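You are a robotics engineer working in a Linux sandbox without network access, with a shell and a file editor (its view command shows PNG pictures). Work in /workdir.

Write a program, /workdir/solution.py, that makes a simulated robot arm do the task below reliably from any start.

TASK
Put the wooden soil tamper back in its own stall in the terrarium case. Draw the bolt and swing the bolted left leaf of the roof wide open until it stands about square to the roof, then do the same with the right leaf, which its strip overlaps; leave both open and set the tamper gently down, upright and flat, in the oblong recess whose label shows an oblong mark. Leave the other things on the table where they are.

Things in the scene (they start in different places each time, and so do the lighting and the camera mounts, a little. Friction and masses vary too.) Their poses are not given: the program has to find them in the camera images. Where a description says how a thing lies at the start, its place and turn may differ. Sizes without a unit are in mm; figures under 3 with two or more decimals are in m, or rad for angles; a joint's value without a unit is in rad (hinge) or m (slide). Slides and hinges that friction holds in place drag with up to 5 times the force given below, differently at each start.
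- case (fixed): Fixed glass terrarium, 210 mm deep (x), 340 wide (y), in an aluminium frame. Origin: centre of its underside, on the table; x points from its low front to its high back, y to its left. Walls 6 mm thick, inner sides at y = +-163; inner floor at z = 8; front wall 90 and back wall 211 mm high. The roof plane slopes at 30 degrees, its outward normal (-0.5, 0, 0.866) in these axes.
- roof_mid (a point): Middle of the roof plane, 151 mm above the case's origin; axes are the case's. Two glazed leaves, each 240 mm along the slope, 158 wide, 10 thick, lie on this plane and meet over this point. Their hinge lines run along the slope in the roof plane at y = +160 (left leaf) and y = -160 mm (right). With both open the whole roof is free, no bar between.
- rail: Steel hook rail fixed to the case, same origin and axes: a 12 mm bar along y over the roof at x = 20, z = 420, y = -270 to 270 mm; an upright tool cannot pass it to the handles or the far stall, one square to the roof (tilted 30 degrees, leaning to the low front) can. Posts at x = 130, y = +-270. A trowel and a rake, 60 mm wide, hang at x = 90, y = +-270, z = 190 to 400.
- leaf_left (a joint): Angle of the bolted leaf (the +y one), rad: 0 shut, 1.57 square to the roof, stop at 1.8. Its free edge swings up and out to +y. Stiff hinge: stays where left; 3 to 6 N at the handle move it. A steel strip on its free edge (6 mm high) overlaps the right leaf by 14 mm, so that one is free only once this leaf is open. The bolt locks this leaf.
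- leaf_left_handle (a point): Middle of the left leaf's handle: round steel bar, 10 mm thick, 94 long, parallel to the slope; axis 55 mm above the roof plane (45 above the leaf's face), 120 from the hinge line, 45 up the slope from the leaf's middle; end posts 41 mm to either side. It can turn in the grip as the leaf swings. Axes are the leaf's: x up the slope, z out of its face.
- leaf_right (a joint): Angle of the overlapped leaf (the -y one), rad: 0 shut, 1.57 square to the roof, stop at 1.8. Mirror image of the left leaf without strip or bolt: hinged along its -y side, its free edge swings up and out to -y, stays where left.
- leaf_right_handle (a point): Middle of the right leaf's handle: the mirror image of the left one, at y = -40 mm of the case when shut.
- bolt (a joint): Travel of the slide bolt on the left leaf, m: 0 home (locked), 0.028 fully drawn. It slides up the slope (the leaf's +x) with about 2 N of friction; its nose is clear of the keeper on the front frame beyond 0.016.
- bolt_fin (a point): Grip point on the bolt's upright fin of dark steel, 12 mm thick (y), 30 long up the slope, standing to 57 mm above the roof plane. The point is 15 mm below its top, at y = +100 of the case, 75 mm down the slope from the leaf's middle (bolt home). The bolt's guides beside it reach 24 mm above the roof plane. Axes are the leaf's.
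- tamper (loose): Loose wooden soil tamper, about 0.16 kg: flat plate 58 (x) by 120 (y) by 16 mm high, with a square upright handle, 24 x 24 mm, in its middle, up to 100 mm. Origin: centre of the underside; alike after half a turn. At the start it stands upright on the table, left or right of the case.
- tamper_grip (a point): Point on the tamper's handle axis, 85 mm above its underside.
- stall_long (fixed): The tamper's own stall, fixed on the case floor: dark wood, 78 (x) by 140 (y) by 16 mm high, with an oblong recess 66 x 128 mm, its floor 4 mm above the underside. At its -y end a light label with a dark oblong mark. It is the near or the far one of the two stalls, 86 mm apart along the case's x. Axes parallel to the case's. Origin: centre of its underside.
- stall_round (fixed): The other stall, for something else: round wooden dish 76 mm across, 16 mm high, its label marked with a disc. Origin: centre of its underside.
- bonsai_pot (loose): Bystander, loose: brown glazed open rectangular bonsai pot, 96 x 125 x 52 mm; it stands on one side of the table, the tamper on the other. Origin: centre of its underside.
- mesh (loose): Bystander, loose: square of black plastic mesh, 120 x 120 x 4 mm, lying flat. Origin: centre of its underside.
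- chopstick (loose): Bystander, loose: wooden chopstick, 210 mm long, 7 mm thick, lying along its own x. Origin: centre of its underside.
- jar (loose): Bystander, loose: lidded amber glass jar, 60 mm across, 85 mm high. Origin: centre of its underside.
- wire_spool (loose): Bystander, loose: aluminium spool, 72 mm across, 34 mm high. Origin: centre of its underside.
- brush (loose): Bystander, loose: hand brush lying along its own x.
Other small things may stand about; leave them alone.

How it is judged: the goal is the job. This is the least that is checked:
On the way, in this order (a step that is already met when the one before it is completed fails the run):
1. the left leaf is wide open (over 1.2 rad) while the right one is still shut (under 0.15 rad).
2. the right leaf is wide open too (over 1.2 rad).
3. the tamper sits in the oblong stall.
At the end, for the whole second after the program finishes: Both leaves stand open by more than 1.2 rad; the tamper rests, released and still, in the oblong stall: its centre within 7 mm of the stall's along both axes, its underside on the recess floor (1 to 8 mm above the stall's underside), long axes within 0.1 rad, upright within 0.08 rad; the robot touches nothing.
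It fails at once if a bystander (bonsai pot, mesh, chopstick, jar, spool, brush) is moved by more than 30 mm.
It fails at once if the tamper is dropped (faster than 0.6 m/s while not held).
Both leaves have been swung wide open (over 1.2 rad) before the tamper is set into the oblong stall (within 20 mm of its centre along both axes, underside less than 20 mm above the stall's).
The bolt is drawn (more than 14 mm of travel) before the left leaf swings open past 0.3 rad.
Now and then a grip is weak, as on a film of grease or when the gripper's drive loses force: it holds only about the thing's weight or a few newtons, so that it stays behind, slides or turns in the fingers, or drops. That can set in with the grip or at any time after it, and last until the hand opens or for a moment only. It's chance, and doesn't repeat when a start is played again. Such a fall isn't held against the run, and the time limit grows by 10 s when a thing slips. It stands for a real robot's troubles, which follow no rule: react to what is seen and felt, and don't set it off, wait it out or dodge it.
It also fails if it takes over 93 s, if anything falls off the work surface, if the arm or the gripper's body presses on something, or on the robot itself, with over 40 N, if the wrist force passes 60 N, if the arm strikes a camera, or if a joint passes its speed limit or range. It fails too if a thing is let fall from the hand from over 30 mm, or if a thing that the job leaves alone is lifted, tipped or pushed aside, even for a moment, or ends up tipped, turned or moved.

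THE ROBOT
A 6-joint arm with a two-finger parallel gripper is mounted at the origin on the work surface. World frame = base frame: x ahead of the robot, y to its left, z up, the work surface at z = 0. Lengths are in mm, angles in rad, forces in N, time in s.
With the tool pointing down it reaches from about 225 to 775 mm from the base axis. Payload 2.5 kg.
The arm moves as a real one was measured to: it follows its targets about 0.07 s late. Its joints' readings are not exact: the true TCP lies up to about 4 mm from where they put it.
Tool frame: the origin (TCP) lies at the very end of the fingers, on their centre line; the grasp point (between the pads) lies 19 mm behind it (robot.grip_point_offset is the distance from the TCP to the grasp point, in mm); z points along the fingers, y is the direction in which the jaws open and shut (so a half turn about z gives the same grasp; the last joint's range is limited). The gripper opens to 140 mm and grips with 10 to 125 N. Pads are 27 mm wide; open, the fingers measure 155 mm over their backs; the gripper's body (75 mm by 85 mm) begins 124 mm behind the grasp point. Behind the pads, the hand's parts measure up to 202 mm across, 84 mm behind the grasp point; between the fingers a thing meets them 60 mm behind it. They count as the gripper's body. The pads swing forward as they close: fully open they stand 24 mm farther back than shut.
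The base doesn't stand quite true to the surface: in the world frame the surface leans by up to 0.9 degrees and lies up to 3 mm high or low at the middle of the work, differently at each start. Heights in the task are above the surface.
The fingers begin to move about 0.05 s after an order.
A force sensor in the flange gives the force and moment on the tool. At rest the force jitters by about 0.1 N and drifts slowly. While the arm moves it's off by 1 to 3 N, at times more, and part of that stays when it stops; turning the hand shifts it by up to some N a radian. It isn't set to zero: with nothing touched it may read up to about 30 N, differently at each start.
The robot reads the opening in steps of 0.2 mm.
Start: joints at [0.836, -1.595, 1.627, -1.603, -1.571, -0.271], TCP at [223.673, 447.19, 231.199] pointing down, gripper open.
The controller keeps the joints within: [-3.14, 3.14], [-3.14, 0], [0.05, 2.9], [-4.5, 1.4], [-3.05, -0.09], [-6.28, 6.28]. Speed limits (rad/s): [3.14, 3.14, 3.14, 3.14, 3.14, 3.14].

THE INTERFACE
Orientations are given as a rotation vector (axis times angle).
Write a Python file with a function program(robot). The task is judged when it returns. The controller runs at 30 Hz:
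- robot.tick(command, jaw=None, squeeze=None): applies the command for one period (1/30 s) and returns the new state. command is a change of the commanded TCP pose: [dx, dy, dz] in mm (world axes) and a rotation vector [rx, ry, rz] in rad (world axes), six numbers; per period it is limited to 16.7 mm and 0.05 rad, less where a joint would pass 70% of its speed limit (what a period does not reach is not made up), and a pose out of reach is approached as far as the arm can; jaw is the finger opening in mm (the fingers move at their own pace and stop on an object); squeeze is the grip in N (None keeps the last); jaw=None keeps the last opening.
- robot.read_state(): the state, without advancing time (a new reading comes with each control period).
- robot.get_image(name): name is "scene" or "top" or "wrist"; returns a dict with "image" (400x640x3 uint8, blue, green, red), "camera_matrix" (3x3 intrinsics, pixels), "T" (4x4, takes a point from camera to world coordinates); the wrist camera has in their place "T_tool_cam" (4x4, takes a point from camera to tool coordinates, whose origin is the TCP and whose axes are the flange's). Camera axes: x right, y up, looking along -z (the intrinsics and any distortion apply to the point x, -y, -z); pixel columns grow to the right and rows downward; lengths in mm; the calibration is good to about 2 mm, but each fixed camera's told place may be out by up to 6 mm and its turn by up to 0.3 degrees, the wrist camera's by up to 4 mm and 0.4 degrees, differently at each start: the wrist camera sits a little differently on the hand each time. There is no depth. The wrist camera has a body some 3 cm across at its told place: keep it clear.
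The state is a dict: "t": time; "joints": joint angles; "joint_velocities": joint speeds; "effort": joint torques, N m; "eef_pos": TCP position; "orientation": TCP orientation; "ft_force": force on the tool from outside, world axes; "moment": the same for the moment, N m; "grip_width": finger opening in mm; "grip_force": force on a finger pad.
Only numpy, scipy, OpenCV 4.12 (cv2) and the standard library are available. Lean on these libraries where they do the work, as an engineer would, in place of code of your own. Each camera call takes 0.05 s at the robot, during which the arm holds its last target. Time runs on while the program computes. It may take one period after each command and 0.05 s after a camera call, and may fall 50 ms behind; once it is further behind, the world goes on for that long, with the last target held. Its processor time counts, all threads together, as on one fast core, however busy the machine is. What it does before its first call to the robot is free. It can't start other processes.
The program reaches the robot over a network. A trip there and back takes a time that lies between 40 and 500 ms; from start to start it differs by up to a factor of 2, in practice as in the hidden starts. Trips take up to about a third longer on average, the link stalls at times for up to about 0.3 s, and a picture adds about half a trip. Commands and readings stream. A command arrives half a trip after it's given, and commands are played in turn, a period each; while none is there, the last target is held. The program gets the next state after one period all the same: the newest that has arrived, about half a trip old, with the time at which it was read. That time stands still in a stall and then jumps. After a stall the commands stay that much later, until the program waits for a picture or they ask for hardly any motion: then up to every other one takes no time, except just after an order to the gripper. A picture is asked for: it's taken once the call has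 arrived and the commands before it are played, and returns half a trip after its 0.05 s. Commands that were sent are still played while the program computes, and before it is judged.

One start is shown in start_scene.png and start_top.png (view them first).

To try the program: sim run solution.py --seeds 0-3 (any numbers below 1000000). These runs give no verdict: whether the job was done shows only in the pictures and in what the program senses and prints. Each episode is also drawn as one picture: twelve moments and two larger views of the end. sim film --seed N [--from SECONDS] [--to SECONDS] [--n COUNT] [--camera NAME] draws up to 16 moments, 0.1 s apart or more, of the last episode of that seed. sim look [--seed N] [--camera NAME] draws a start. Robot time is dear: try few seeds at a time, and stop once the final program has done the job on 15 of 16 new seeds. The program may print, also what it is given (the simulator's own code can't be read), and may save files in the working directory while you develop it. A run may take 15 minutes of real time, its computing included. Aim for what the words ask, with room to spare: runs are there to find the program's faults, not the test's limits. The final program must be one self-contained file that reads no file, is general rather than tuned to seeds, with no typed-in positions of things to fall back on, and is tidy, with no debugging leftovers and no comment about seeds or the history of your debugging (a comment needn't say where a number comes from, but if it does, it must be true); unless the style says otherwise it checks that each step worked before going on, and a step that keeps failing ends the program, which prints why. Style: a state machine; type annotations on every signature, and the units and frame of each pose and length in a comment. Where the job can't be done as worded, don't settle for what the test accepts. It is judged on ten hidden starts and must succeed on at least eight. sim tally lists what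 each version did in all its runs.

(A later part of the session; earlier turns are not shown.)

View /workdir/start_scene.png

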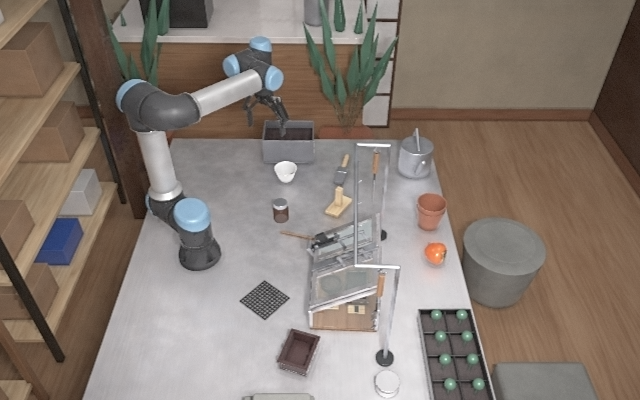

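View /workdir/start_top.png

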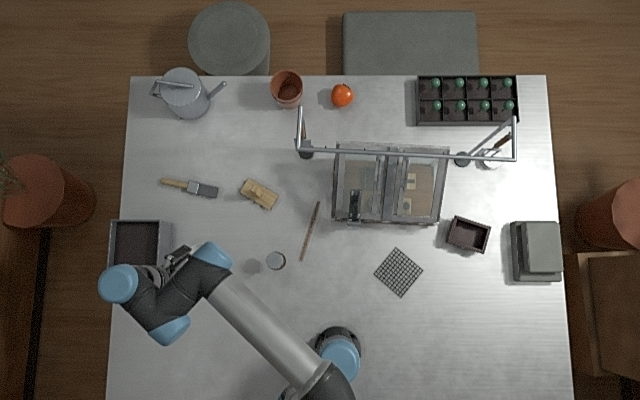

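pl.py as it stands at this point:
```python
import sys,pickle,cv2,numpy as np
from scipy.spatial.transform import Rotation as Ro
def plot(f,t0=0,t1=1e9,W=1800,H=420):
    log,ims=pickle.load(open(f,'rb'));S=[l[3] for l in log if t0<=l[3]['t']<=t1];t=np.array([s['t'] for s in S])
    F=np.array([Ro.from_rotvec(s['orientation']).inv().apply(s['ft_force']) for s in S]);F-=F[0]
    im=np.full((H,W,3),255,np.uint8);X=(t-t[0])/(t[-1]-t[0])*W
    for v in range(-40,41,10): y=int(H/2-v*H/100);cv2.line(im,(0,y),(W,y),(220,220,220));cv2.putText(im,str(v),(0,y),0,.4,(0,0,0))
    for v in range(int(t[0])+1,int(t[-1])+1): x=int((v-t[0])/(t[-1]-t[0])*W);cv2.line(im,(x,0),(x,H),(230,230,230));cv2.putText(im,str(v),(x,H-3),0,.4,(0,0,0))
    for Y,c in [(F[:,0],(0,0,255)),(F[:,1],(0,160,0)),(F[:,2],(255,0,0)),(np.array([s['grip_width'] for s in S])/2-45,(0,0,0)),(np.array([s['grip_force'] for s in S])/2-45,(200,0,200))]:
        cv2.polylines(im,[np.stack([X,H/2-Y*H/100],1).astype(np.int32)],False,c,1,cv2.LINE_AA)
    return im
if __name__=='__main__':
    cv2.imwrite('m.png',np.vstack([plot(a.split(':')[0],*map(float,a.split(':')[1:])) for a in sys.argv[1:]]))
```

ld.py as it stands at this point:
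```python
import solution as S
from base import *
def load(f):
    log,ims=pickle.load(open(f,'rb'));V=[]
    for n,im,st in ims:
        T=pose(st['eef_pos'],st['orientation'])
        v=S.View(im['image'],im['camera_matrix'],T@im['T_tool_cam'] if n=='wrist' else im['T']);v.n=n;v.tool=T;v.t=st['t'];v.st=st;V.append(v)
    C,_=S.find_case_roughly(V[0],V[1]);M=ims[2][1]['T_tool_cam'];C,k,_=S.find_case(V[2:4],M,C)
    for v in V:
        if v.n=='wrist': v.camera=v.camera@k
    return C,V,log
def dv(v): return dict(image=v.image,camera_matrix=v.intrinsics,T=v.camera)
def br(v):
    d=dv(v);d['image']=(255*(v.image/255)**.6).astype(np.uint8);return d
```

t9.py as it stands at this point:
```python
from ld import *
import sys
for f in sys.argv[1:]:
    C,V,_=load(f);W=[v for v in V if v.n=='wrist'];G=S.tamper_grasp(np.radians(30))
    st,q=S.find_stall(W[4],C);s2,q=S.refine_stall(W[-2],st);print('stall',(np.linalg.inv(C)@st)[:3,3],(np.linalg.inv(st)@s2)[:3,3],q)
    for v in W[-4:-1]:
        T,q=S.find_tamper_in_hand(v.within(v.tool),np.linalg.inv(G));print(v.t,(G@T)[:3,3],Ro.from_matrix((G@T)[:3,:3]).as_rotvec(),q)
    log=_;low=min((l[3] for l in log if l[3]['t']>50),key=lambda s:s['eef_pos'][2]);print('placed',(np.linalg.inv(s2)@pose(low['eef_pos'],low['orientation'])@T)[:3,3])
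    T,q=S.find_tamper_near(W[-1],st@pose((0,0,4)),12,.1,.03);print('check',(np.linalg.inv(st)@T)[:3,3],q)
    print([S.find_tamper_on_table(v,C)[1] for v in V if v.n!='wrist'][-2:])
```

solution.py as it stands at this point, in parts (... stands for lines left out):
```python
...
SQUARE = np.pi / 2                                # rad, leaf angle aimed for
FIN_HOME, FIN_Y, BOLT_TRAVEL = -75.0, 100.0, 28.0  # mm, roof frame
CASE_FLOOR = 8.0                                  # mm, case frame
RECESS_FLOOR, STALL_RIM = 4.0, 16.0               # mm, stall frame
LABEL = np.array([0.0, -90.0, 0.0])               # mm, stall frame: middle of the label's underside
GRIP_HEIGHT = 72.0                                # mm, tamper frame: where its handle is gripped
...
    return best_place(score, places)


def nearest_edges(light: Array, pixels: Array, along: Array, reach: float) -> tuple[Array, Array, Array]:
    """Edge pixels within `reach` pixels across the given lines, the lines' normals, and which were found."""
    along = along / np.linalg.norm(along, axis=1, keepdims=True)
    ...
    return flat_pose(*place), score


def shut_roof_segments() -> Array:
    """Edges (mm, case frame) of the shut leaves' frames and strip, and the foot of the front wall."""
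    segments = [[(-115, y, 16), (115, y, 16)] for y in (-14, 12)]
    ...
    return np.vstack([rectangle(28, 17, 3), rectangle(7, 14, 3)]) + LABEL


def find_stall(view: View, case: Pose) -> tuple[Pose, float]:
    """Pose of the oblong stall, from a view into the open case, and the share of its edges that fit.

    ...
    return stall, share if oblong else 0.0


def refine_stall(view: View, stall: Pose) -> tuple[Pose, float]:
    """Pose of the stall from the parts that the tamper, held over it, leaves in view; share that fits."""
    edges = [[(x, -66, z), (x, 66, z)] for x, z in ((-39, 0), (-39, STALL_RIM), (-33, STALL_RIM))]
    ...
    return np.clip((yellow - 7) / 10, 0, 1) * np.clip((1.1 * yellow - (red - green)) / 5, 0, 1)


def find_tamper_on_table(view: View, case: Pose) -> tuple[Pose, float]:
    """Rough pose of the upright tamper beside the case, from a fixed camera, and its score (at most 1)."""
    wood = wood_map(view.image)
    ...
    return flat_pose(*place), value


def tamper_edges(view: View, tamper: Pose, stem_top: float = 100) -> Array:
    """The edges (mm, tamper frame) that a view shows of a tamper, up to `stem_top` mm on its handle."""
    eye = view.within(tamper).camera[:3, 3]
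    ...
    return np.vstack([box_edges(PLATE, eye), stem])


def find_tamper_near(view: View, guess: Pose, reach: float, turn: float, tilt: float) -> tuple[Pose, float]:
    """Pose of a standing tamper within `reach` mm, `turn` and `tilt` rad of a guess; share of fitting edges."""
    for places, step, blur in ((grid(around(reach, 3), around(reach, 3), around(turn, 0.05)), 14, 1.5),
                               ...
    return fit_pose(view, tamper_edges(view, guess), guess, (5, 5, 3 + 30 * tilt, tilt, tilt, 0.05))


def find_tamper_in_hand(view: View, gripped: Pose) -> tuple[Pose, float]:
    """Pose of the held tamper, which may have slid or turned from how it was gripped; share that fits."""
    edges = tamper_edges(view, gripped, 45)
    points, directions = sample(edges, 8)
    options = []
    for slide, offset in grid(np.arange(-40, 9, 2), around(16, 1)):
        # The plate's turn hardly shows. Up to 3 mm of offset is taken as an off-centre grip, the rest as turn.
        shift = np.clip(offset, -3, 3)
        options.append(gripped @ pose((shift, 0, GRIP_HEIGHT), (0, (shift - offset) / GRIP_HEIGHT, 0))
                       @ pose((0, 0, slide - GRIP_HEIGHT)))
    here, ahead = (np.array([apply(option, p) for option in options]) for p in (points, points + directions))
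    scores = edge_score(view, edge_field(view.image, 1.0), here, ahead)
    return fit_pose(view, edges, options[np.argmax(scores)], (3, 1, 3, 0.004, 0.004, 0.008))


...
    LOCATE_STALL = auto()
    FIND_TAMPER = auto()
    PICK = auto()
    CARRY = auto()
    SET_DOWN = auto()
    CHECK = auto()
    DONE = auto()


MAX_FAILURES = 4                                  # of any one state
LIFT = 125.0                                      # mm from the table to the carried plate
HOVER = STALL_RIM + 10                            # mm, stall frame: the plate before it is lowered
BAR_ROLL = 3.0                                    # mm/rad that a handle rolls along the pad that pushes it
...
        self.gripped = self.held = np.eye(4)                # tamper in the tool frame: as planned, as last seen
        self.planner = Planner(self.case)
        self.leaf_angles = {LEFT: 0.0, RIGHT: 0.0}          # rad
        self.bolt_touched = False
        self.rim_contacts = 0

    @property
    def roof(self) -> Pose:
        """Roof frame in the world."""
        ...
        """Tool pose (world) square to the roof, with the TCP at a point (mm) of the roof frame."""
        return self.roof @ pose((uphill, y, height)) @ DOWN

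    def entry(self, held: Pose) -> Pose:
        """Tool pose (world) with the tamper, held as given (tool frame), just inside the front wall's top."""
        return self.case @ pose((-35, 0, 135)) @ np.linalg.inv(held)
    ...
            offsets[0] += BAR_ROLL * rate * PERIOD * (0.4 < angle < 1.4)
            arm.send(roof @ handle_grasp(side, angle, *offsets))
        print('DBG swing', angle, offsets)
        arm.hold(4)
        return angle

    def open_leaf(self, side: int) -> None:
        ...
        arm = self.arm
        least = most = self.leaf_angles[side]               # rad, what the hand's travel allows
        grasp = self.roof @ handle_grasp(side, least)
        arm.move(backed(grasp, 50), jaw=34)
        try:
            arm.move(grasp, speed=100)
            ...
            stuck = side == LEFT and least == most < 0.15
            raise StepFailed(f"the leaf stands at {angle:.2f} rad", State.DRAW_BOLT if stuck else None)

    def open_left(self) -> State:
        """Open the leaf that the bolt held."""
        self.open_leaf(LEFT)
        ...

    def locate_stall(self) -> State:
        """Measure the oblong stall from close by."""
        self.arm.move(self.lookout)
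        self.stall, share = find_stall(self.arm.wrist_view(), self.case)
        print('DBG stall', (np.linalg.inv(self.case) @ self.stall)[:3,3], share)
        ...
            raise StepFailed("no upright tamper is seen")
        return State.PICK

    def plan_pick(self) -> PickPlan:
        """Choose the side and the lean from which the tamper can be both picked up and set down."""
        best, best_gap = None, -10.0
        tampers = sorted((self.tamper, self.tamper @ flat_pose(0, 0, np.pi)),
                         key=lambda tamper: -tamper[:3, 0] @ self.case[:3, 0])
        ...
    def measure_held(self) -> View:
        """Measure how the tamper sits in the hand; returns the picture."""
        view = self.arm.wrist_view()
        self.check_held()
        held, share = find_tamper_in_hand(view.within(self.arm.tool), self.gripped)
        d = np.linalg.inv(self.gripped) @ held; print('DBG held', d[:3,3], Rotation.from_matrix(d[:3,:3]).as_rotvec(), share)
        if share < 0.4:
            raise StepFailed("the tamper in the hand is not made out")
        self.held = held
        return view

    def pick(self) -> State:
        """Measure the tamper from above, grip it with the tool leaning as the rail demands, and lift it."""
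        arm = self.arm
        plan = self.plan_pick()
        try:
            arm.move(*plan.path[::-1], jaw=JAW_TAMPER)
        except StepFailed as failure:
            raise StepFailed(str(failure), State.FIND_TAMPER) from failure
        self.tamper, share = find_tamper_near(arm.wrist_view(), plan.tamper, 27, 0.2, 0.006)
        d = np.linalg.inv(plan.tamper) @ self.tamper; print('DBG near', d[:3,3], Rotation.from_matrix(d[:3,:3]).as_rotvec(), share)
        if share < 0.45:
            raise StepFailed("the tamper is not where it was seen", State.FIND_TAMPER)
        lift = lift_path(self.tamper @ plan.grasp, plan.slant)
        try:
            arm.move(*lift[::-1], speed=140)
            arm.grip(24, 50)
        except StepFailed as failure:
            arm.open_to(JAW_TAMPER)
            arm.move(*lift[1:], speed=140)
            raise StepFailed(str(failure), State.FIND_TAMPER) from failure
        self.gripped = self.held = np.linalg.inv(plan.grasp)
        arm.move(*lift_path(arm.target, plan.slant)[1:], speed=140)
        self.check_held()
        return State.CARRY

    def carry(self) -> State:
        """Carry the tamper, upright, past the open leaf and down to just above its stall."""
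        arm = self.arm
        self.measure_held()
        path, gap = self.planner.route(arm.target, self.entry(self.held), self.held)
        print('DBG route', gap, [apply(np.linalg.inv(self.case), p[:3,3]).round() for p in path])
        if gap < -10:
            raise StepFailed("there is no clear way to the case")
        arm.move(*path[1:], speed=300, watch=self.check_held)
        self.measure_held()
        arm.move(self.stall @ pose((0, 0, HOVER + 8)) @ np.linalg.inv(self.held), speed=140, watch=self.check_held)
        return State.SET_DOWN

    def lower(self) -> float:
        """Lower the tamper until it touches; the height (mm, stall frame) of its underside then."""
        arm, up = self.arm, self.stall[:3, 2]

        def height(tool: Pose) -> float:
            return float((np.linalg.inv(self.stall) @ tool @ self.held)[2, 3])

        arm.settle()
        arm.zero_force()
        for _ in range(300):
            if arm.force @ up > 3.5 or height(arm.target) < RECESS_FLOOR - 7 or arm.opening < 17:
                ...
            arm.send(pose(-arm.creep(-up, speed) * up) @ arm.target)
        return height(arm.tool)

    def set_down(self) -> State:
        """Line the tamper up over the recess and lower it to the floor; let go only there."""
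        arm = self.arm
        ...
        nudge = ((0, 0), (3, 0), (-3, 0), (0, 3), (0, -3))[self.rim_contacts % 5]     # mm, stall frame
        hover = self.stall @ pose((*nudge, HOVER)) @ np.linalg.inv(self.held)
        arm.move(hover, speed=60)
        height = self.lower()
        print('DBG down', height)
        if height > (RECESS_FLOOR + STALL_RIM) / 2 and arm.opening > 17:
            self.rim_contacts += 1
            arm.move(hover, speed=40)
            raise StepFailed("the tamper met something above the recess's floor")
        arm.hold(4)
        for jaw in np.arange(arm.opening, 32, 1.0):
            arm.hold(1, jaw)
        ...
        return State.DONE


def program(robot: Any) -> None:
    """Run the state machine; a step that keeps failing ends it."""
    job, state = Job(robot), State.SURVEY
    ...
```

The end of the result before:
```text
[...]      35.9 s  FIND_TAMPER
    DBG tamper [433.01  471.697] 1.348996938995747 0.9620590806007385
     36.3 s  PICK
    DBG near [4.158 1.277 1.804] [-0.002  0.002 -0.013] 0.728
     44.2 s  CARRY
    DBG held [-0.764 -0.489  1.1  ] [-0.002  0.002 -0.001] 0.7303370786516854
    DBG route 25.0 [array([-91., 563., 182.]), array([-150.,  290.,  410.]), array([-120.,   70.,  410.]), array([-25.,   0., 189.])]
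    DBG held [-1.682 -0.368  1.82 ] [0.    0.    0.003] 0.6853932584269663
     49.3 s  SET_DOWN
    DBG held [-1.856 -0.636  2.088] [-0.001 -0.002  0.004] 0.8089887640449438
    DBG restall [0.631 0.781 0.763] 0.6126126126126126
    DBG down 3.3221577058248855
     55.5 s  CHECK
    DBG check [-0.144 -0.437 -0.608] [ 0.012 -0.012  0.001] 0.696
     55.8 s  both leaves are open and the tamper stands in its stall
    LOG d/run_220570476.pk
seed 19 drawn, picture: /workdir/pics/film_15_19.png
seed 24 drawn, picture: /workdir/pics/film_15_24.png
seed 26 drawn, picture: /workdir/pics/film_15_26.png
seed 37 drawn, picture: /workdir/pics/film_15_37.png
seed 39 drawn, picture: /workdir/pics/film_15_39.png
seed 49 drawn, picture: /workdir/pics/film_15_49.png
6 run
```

```bash
cd /workdir; python3 pl.py d/run_220481088.pk:4:59 d/run_220445070.pk:4:39 d/run_220486799.pk:4:56; python3 - <<'E'
from ld import *
C,V,_=load('d/run_220445070.pk');v=V[-1];st,q=S.find_stall(v,C)
im=draw(dv(v),S.label_edges(),st,4)[150:900,750:1900];im2=cv2.resize(v.image,None,fx=4,fy=4,interpolation=2)[150:900,750:1900]
cv2.imwrite('m2.png',np.hstack([im,im2]))
for x in range(-16,17,2): print(x,S.lookup(v.image,v.project(ap(st,[[(x,-90,3)]])))[0,0])
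E
```

View /workdir/m2.png

View /workdir/m.png

```text
-16 [67 85 99]
-14 [ 77  91 103]
-12 [29 35 40]
-10 [49 49 50]
-8 [50 48 48]
-6 [54 51 51]
-4 [53 50 49]
-2 [52 49 48]
0 [50 47 47]
2 [50 48 47]
4 [53 51 50]
6 [47 44 44]
8 [51 48 47]
10 [48 47 47]
12 [37 40 44]
14 [68 79 88]
16 [61 78 91]
```

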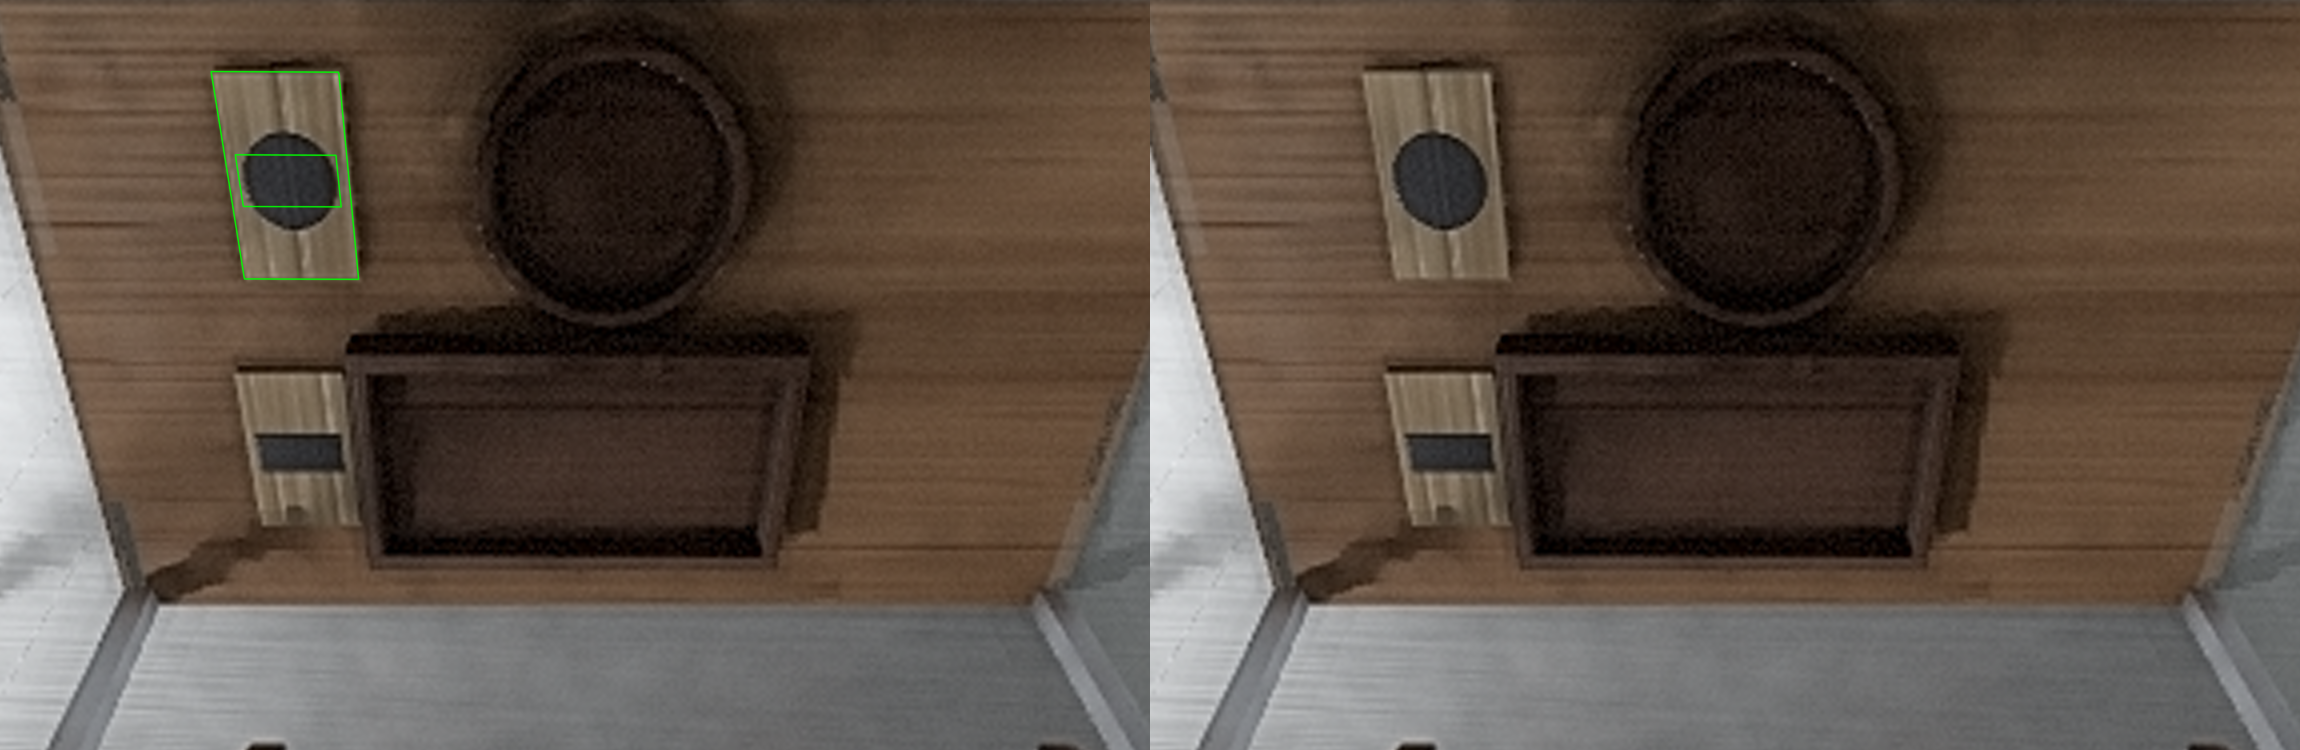

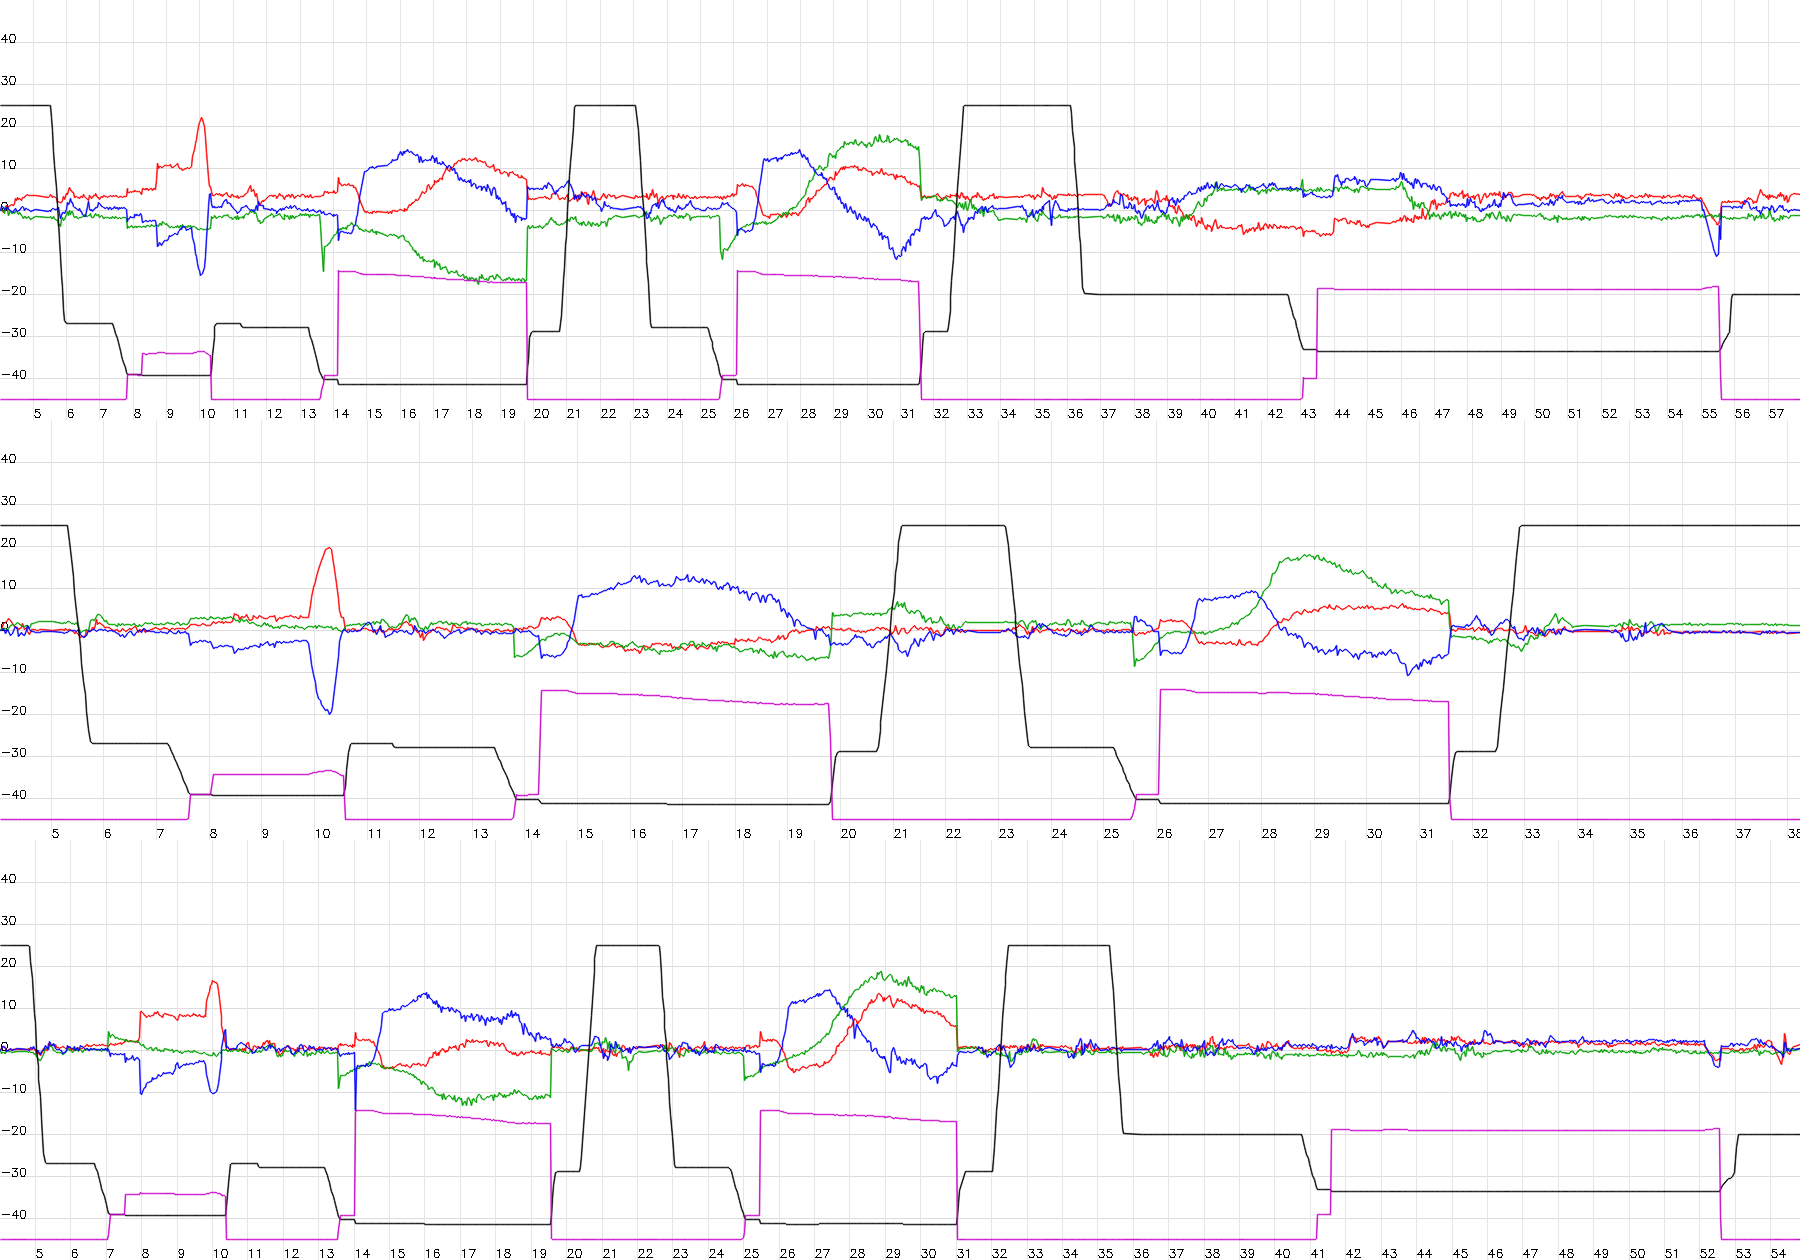

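```bash
cd /workdir; cat > e3.py <<'E'
exec(open('ed.py').read())
rep('''def nearest_edges(''','''def best_pose(view: View, segments: Array, options: list[Pose]) -> Pose:
    """Of the poses of a model, the one in which its segments (mm) best lie on the picture's edges."""
    points, directions = sample(segments, 8)
    here, ahead = (np.array([apply(option, p) for option in options]) for p in (points, points + directions))
    return options[np.argmax(edge_score(view, edge_field(view.image, 1.0), here, ahead))]


def nearest_edges(''')
between("def find_stall(","def refine_stall",'''def log_brightness(image: Array) -> Array:
    """Logarithm of a picture's smoothed brightness."""
    return np.log(cv2.GaussianBlur(cv2.cvtColor(image, cv2.COLOR_BGR2GRAY), (0, 0), 0.8).astype(np.float32) + 10)


def find_stall(view: View, case: Pose, x: float) -> tuple[Pose, float]:
    """Pose of the stall near x (mm, case frame), taken as the oblong one, and the share of its edges that fit.

    The share is zero unless the label beside it shows the oblong mark.
    """
    floor = case @ pose((0, 0, CASE_FLOOR))
    local, light = view.within(floor), log_brightness(view.image)
    rim = sample(rectangle(35, 66, STALL_RIM), 12)[0]
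    beside = np.vstack([grid(around(30, 10), (-77, 76), [8]), grid((-50, 47), (-60, -50, 50, 60), [8])])
    mark = grid((-3, 3), around(10, 5), [3]) + LABEL
    label = grid((-24, -11, 11, 24), around(12, 6), [3]) + LABEL
    flanks = grid((-10, 10), [0], [3]) + LABEL    # light beside an oblong mark, dark under a disc

    def contrast(bright: Array, dark: Array, places: Array) -> Array:
        one, other = (lookup(light, local.project(placed(p, places))).mean(1) for p in (bright, dark))
        return one - other

    place = best_place(lambda places: contrast(beside, rim, places) + contrast(label, mark, places),
                       grid(x + around(16, 2), around(70, 2), [0]))[0]
    edges = np.vstack([rectangle(39, 70, STALL_RIM), rectangle(33, 64, STALL_RIM), label_edges()])
    place = search_edges([local], edges, place + grid(around(4, 0.5), around(4, 0.5), [0]), 7, 0.8)[0]
    stall, share = fit_pose(view, edges, floor @ flat_pose(*place), (2, 2, 1.5, 0.002, 0.002, 0.005))
    return stall, share if contrast(flanks, mark, place[None])[0] > 0.15 else 0.0


''')
between("def find_tamper_on_table(","def tamper_edges",'''def match_silhouette(view: View, wood: Array, allowed: Callable[[Array], bool]) -> tuple[Pose, float]:
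    """Pose on z = 0 at which an upright tamper's outline best covers `wood`, and its score (at most 1).

    `wood` is 0 to 1 for each pixel; only patches of it whose middle (mm) is `allowed` are tried.
    """
    cores = cv2.morphologyEx((wood > 0.5).astype(np.uint8), cv2.MORPH_OPEN, np.ones((5, 5)))
    middles = [view.on_level(pixel, 16) for pixel in cv2.connectedComponentsWithStats(cores)[3][1:]]
    starts = np.array([(*middle[:2], 0) for middle in middles if allowed(middle)])
    if not len(starts):
        return np.eye(4), 0.0
    inside = np.vstack([grid(around(24, 12), around(54, 12), [16]), grid([0], [0], range(30, 100, 10))])
    outside = sample(rectangle(39, 70, 8), 12)[0]

    def score(places: Array) -> Array:
        within, without = (lookup(wood, view.project(placed(p, places))).mean(1) for p in (inside, outside))
        return within - without

    offsets = grid(around(30, 10), around(30, 10), np.arange(-np.pi / 2, np.pi / 2, np.pi / 12))
    place = best_place(score, (starts[:, None] + offsets).reshape(-1, 3))[0]
    place, value = best_place(score, place + grid(around(8, 2), around(8, 2), around(0.2, 0.04)))
    return flat_pose(*place), value


def find_tamper_on_table(view: View, case: Pose) -> tuple[Pose, float]:
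    """Rough pose of the upright tamper outside the case, from a fixed camera, and its score."""
    def allowed(point: Array) -> bool:
        world = apply(case, point)
        return world[0] > 0 and np.hypot(*world[:2]) < 850 and (abs(point[0]) > 130 or abs(point[1]) > 195)

    place, score = match_silhouette(view.within(case), wood_map(view.image), allowed)
    return case @ place, score


def find_tamper_in_case(view: View, empty: View, case: Pose) -> tuple[Pose, float]:
    """Pose of the tamper standing in the case, perhaps askew, and the share of its edges that fit.

    It is what has become lighter since the view of the empty case, which was taken from the same place.
    """
    change = log_brightness(view.image) - log_brightness(empty.image)
    level = case @ pose((0, 0, CASE_FLOOR + 8))
    local = view.within(level)
    floor = lookup(change, local.project(grid(around(70, 10), around(150, 10), [-8]))[None])
    place, score = match_silhouette(local, np.clip((change - np.median(floor) - 0.1) / 0.2, 0, 1),
                                    lambda point: abs(point[0]) < 110 and abs(point[1]) < 150)
    return find_tamper_near(view, level @ place, 9, 0.1, True) if score > 0.35 else (level, 0.0)


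''')
between("def find_tamper_near(","def find_tamper_in_hand",'''def find_tamper_near(view: View, guess: Pose, reach: float, turn: float, askew: bool) -> tuple[Pose, float]:
    """Pose of a standing tamper within `reach` mm and `turn` rad of a guess; share of its edges that fit.

    If it may be `askew`, on a stall's rim for one, its tilt and height are looked for too.
    """
    def searched(places: Array, step: float, blur: float) -> Pose:
        return guess @ flat_pose(*search_edges([view.within(guess)], tamper_edges(view, guess), places, step, blur)[0])

    guess = searched(grid(around(reach, 3), around(reach, 3), around(turn, 0.05)), 14, 1.5)
    if askew:
        eye = view.within(guess).camera[:3, 3]
        options = [guess @ pose(eye * rise / eye[2] + (0, 0, 16), (roll, pitch, 0)) @ pose((0, 0, -16))
                   for rise, roll, pitch in grid(around(12, 4), around(0.16, 0.04), around(0.32, 0.04))]
        guess = best_pose(view, tamper_edges(view, guess), options)
    guess = searched(grid(around(3, 1), around(3, 1), around(0.04, 0.02)), 7, 1.0)
    tilt = 0.03 if askew else 0.006
    return fit_pose(view, tamper_edges(view, guess), guess, (5, 5, 4, tilt, tilt, 0.05))


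''')
rep('''    points, directions = sample(edges, 8)
    options = []''','''    options = []''')
rep('''    here, ahead = (np.array([apply(option, p) for option in options]) for p in (points, points + directions))
    scores = edge_score(view, edge_field(view.image, 1.0), here, ahead)
    return fit_pose(view, edges, options[np.argmax(scores)], (3, 1, 3,''','''    return fit_pose(view, edges, best_pose(view, edges, options), (3, 1, 3,''')

rep('''def shut_roof_segments(''','''def aligned_to_rail(view: View, case: Pose) -> View:
    """A fixed camera's view, with its small mounting error taken out by way of the rail."""
    places = grid(around(20, 2), around(20, 2), [0])
    seen = case @ flat_pose(*search_edges([view.within(case)], rail_segments(), places, 12, 1.2)[0])
    return view.within(seen @ np.linalg.inv(case))


def shut_roof_segments(''')

rep("    CARRY = auto()\n","    PUT_BACK = auto()\n    CARRY = auto()\n")
rep('''        self.bolt_touched = False
''','''        self.bolt_touched = False
        self.empty_case: View | None = None                 # from the lookout
        self.in_case = False                                # whether the tamper was last found there
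''')
between("        arm.move(backed(grasp, 50), jaw=34)","    def open_left",'''        jaw = np.interp(least, (0.7, 1.4), (48, 34))        # the leaf's face leaves less room as it rises
        approach = [backed(grasp, 50)]
        if least > 0.3:
            approach.insert(0, self.above_leaves(approach[0]))
        arm.move(*approach, jaw=jaw)
        try:
            arm.move(grasp, speed=100)
            arm.grip(10, 55)
            most = self.swing(side)
            if arm.opening > 3:
                least = most
        except StepFailed as failure:
            print(f"         {failure}")
            least, most = least - 0.3, most + 0.3
        arm.open_to(32)
        arm.move(backed(arm.target, 45), speed=150)
        arm.move(self.above_leaves(arm.target), self.over_roof(20, 0, ABOVE_LEAVES))
        views = [arm.wrist_view(), *(aligned_to_rail(view, self.case) for view in self.fixed_views())]
        angle, score = find_leaf_angle(views, self.roof, side, least - 0.25, most + 0.1)
        print('DBG leaf', angle, score, find_leaf_angle(views, self.roof, side, 0, 1.8))
        self.leaf_angles[side] = angle
        if angle < SQUARE - 0.17 or score < 0.1:
            still_bolted = side == LEFT and least == most < 0.15
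            raise StepFailed(f"the leaf stands at {angle:.2f} rad", State.DRAW_BOLT if still_bolted else None)

''')
rep("    def entry(",'''    def above_leaves(self, tool: Pose) -> Pose:
        """A tool pose (world) moved along the roof's normal to where the leaves cannot reach it."""
        local = np.linalg.inv(self.roof) @ tool
        return self.roof @ raised(local, ABOVE_LEAVES - local[2, 3])

    def entry(''')
rep("LIFT = 125.0 ","ABOVE_LEAVES = 215.0                              # mm, roof frame\nLIFT = 125.0 ")
between("        self.arm.move(self.lookout)","    def plan_pick",'''        self.arm.move(self.lookout, jaw=JAW_TAMPER)
        view = self.empty_case = self.arm.wrist_view()
        self.stall, share = max((find_stall(view, self.case, x) for x in STALL_X), key=lambda found: found[1])
        print('DBG stall', (np.linalg.inv(self.case) @ self.stall)[:3,3], share)
        if share < 0.45:
            raise StepFailed("no oblong stall with an oblong mark is seen")
        return State.FIND_TAMPER

    def find_tamper(self) -> State:
        """With the arm out of the way over the case, find the tamper on the table or, after a slip, in the case."""
        arm = self.arm
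        if not np.allclose(arm.target, self.lookout):
            path, gap = self.planner.route(arm.target, self.lookout)
            if gap < LEAST_GAP:
                raise StepFailed("there is no clear way back over the case")
            arm.move(*path[1:], jaw=JAW_TAMPER)
        self.tamper, share = find_tamper_in_case(arm.wrist_view(), self.empty_case, self.case)
        self.in_case = share > 0.4
        if self.in_case:
            print('DBG incase', np.linalg.inv(self.stall) @ self.tamper, share)
            return State.DONE if self.is_seated() else State.PICK
        self.tamper, score = max((find_tamper_on_table(view, self.case) for view in self.fixed_views()),
                                 key=lambda found: found[1])
        print('DBG tamper', self.tamper[:2,3], yaw_of(self.tamper), score)
        if score < 0.45:
            raise StepFailed("no upright tamper is seen")
        return State.PICK

''')
s=s.replace("gap < -10","gap < LEAST_GAP").replace("None, -10.0","None, LEAST_GAP")
rep("LIFT = 125.0 ","LEAST_GAP = -10.0                                 # mm; the planner's balls are that much too large\nLIFT = 125.0 ")
rep("RECESS_FLOOR, STALL_RIM =","STALL_X = (-43.0, 43.0)                           # mm, case frame: about where the two stalls are\nRECESS_FLOOR, STALL_RIM =")
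rep("find_tamper_near(arm.wrist_view(), plan.tamper, 27, 0.2, 0.006)","find_tamper_near(arm.wrist_view(), plan.tamper, 3 if self.in_case else 30, 0.2, False)")
between("        self.check_held()\n        return State.CARRY","        path, gap = self.planner.route(arm.target, self.entry",'''        self.check_held()
        self.slant = plan.slant
        return State.CHECK_GRIP

    def check_grip(self) -> State:
        """See that the lifted tamper sits in the hand as it was gripped, and that the grip is firm."""
        self.measure_held()
        slide = np.linalg.norm((self.held - self.gripped)[:3, 3])
        if slide > 12 or self.arm.state["grip_force"] < 15:
            raise StepFailed(f"the grip is weak; the tamper has slid by {slide:.0f} mm", State.PUT_BACK)
        return State.CARRY

    def put_back(self) -> State:
        """Stand the tamper where it was, to grip it anew."""
        arm, place = self.arm, self.tamper
        lift = lift_path(place @ np.linalg.inv(self.held), self.slant)
        arm.move(lift[1], raised(lift[0], 14), speed=100, watch=self.check_held)
        self.lower(place, 0)
        self.release()
        arm.move(*lift_path(place @ np.linalg.inv(self.gripped), self.slant)[1:], speed=140)
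        return State.FIND_TAMPER

    def carry(self) -> State:
        """Carry the tamper, upright, past the open leaf and down to just above its stall."""
        arm = self.arm
''')
rep("    PUT_BACK = auto()\n","    CHECK_GRIP = auto()\n    PUT_BACK = auto()\n")
rep("        self.rim_contacts = 0\n","        self.slant = 0.0                                    # mm, of the last lift_path\n        self.rim_contacts = 0\n")
between("    def lower(","    def set_down",'''    def lower(self, place: Pose, floor: float) -> float:
        """Lower the tamper over a place (world) until it touches, as it should at the height `floor`.

        Returns the height of its underside then; heights are in mm along the place's z.
        """
        arm, up = self.arm, np.array([0.0, 0.0, 1.0])

        def height(tool: Pose) -> float:
            return float((np.linalg.inv(place) @ tool @ self.held)[2, 3])

        arm.settle()
        arm.zero_force()
        for _ in range(300):
            if arm.force @ up > 3.5 or height(arm.target) < floor - 7 or arm.opening < 17:
                break
            speed = np.interp(height(arm.target) - floor, (1, 14, 22), (5, 9, 20))
            arm.send(raised(arm.target, -arm.creep(-up, speed)))
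        return height(arm.tool)

    def release(self) -> None:
        """Let go of the standing tamper without jogging it."""
        for jaw in np.arange(24, 32, 1.0):
            self.arm.hold(1, jaw)
        self.arm.open_to(JAW_TAMPER)

    def is_seated(self) -> bool:
        """Whether the tamper, as last seen, stands flat on the floor of the recess."""
        local = np.linalg.inv(self.stall) @ self.tamper
        turn = Rotation.from_matrix(local[:3, :3]).magnitude()
        return bool(np.abs(local[:2, 3]).max() < 6.5 and local[2, 3] < RECESS_FLOOR + 4.5 and turn < 0.07)

''')
rep("height = self.lower()","height = self.lower(self.stall, RECESS_FLOOR)")
between("        arm.hold(4)\n        for jaw in np.arange(arm.opening","def program",'''        self.release()
        arm.move(backed(arm.target, 60), self.lookout, speed=140)
        return State.CHECK_SEAT

    def check_seat(self) -> State:
        """See that the released tamper stands flat in the recess."""
        self.tamper, share = find_tamper_in_case(self.arm.wrist_view(), self.empty_case, self.case)
        error = np.linalg.inv(self.stall) @ self.tamper
        print('DBG check', error[:3,3], Rotation.from_matrix(error[:3, :3]).as_rotvec(), share)
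        if share < 0.4 or not self.is_seated():
            raise StepFailed("the tamper does not stand flat in the recess", State.FIND_TAMPER)
        return State.DONE


''')
rep("    CHECK = auto()","    CHECK_SEAT = auto()")
save()
E
python3 e3.py; cat > t9.py <<'E'
from ld import *
import sys
for f in sorted(glob.glob('d/run_22*')):
    C,V,_=load(f);W=[v for v in V if v.n=='wrist'];print(f)
    for i,side in((4,1),(7,-1)):
        A=[S.aligned_to_rail(v,C) for v in V[i+1:i+3]];R=C@S.ROOF
        print('  leaf',[round(S.find_leaf_angle(vs,R,side,0,1.8)[0],2) for vs in (V[i:i+3],[V[i]]+A,V[i:i+1],A[:1],A[1:])],'shut',[round(S.find_leaf_angle(vs,R,-1,0,1.8)[0],2) for vs in (V[i:i+3],[V[i]]+A)] if side==1 else '')
    r=[S.find_stall(W[4],C,x) for x in S.STALL_X];st=max(r,key=lambda a:a[1])[0];print('  stall',(np.linalg.inv(C)@st)[:3,3],[round(a[1],2) for a in r])
    t=time.process_time();T,q=S.find_tamper_in_case(W[-1],W[4],C);e=np.linalg.inv(st)@T;print('  check',e[:3,3],Ro.from_matrix(e[:3,:3]).as_rotvec(),q,time.process_time()-t)
E
python3 t9.py
```

```text
d/run_220222505.pk
  leaf [1.57, 1.57, 1.54, 1.57, 1.61] shut [0.01, 0.01]
  leaf [1.56, 1.56, 1.5, 1.54, 1.59] shut 
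  stall [42.448  3.017  8.734] [0.0, 0.86]
  check [-3.749  0.327  5.264] [ 0.013 -0.025  0.007] 0.688 0.2278080880000002
d/run_220223936.pk
  leaf [1.54, 1.57, 1.56, 1.58, 1.54] shut [0.04, 0.01]
  leaf [1.6, 1.57, 1.5, 1.56, 1.6] shut 
  stall [ 44.817 -10.139   8.673] [0.0, 0.89]
  check [-1.596  0.496  4.345] [ 0.004 -0.019 -0.001] 0.688 0.25880324099999985
d/run_220226636.pk
  leaf [1.64, 1.59, 1.49, 1.6, 0.06] shut [0.05, 0.04]
  leaf [1.52, 1.52, 1.58, 1.52, 1.57] shut 
  stall [ 39.633 -11.901   9.447] [0.0, 0.88]
  check [-4.953 -0.005  5.141] [ 0.004 -0.001 -0.016] 0.648 0.2248690049999995
d/run_220445070.pk
  leaf [1.57, 1.58, 1.48, 1.59, 0.05] shut [0.0, 0.03]
  leaf [1.57, 1.57, 1.52, 1.53, 1.59] shut 
  stall [-45.067  -2.67    8.737] [0.0, 0.0]
  check [45.063  2.737  7.264] [-0.    -0.     0.001] 0.0 0.00538232400000016
d/run_220471014.pk
  leaf [1.57, 1.57, 1.54, 1.6, 1.54] shut [0.0, 0.0]
  leaf [1.5, 1.51, 1.5, 1.5, 1.58] shut 
  stall [45.089  6.976  8.765] [0.0, 0.86]
  check [-0.167  0.504  4.164] [ 0.01  -0.023  0.007] 0.76 0.30674781000000095
d/run_220481088.pk
  leaf [1.55, 1.53, 1.47, 1.51, 1.53] shut [0.0, 0.02]
  leaf [1.49, 1.54, 1.48, 1.55, 1.59] shut 
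  stall [-42.393   5.07    7.253] [0.79, 0.0]
  check [-0.72   0.423  4.331] [ 0.005 -0.004 -0.   ] 0.656 0.2549532570000004
d/run_220486799.pk
  leaf [1.55, 1.56, 1.55, 1.57, 0.03] shut [0.02, 0.01]
  leaf [1.56, 1.56, 1.5, 1.54, 1.59] shut 
  stall [43.108 -9.554  9.268] [0.0, 0.86]
  check [-0.277  0.03   2.528] [ 0.006 -0.022 -0.001] 0.648 0.2422625259999993
d/run_220558690.pk
  leaf [1.56, 1.54, 1.54, 1.56, 1.56] shut [0.03, 0.02]
  leaf [1.56, 1.56, 1.49, 1.55, 1.59] shut 
  stall [-41.385   5.864   8.305] [0.66, 0.0]
  check [ 0.475 -5.863  2.403] [ 0.004 -0.017  0.006] 0.816 0.22711499100000054
d/run_220570476.pk
  leaf [1.54, 1.58, 1.64, 1.6, 1.58] shut [0.02, 0.0]
  leaf [1.56, 1.55, 1.56, 1.51, 1.57] shut 
  stall [-43.14    6.599   7.677] [0.86, 0.0]
  check [ 6.513 -0.174 -5.913] [ 0.077 -0.229  0.01 ] 0.6853932584269663 0.21851676700000056
```

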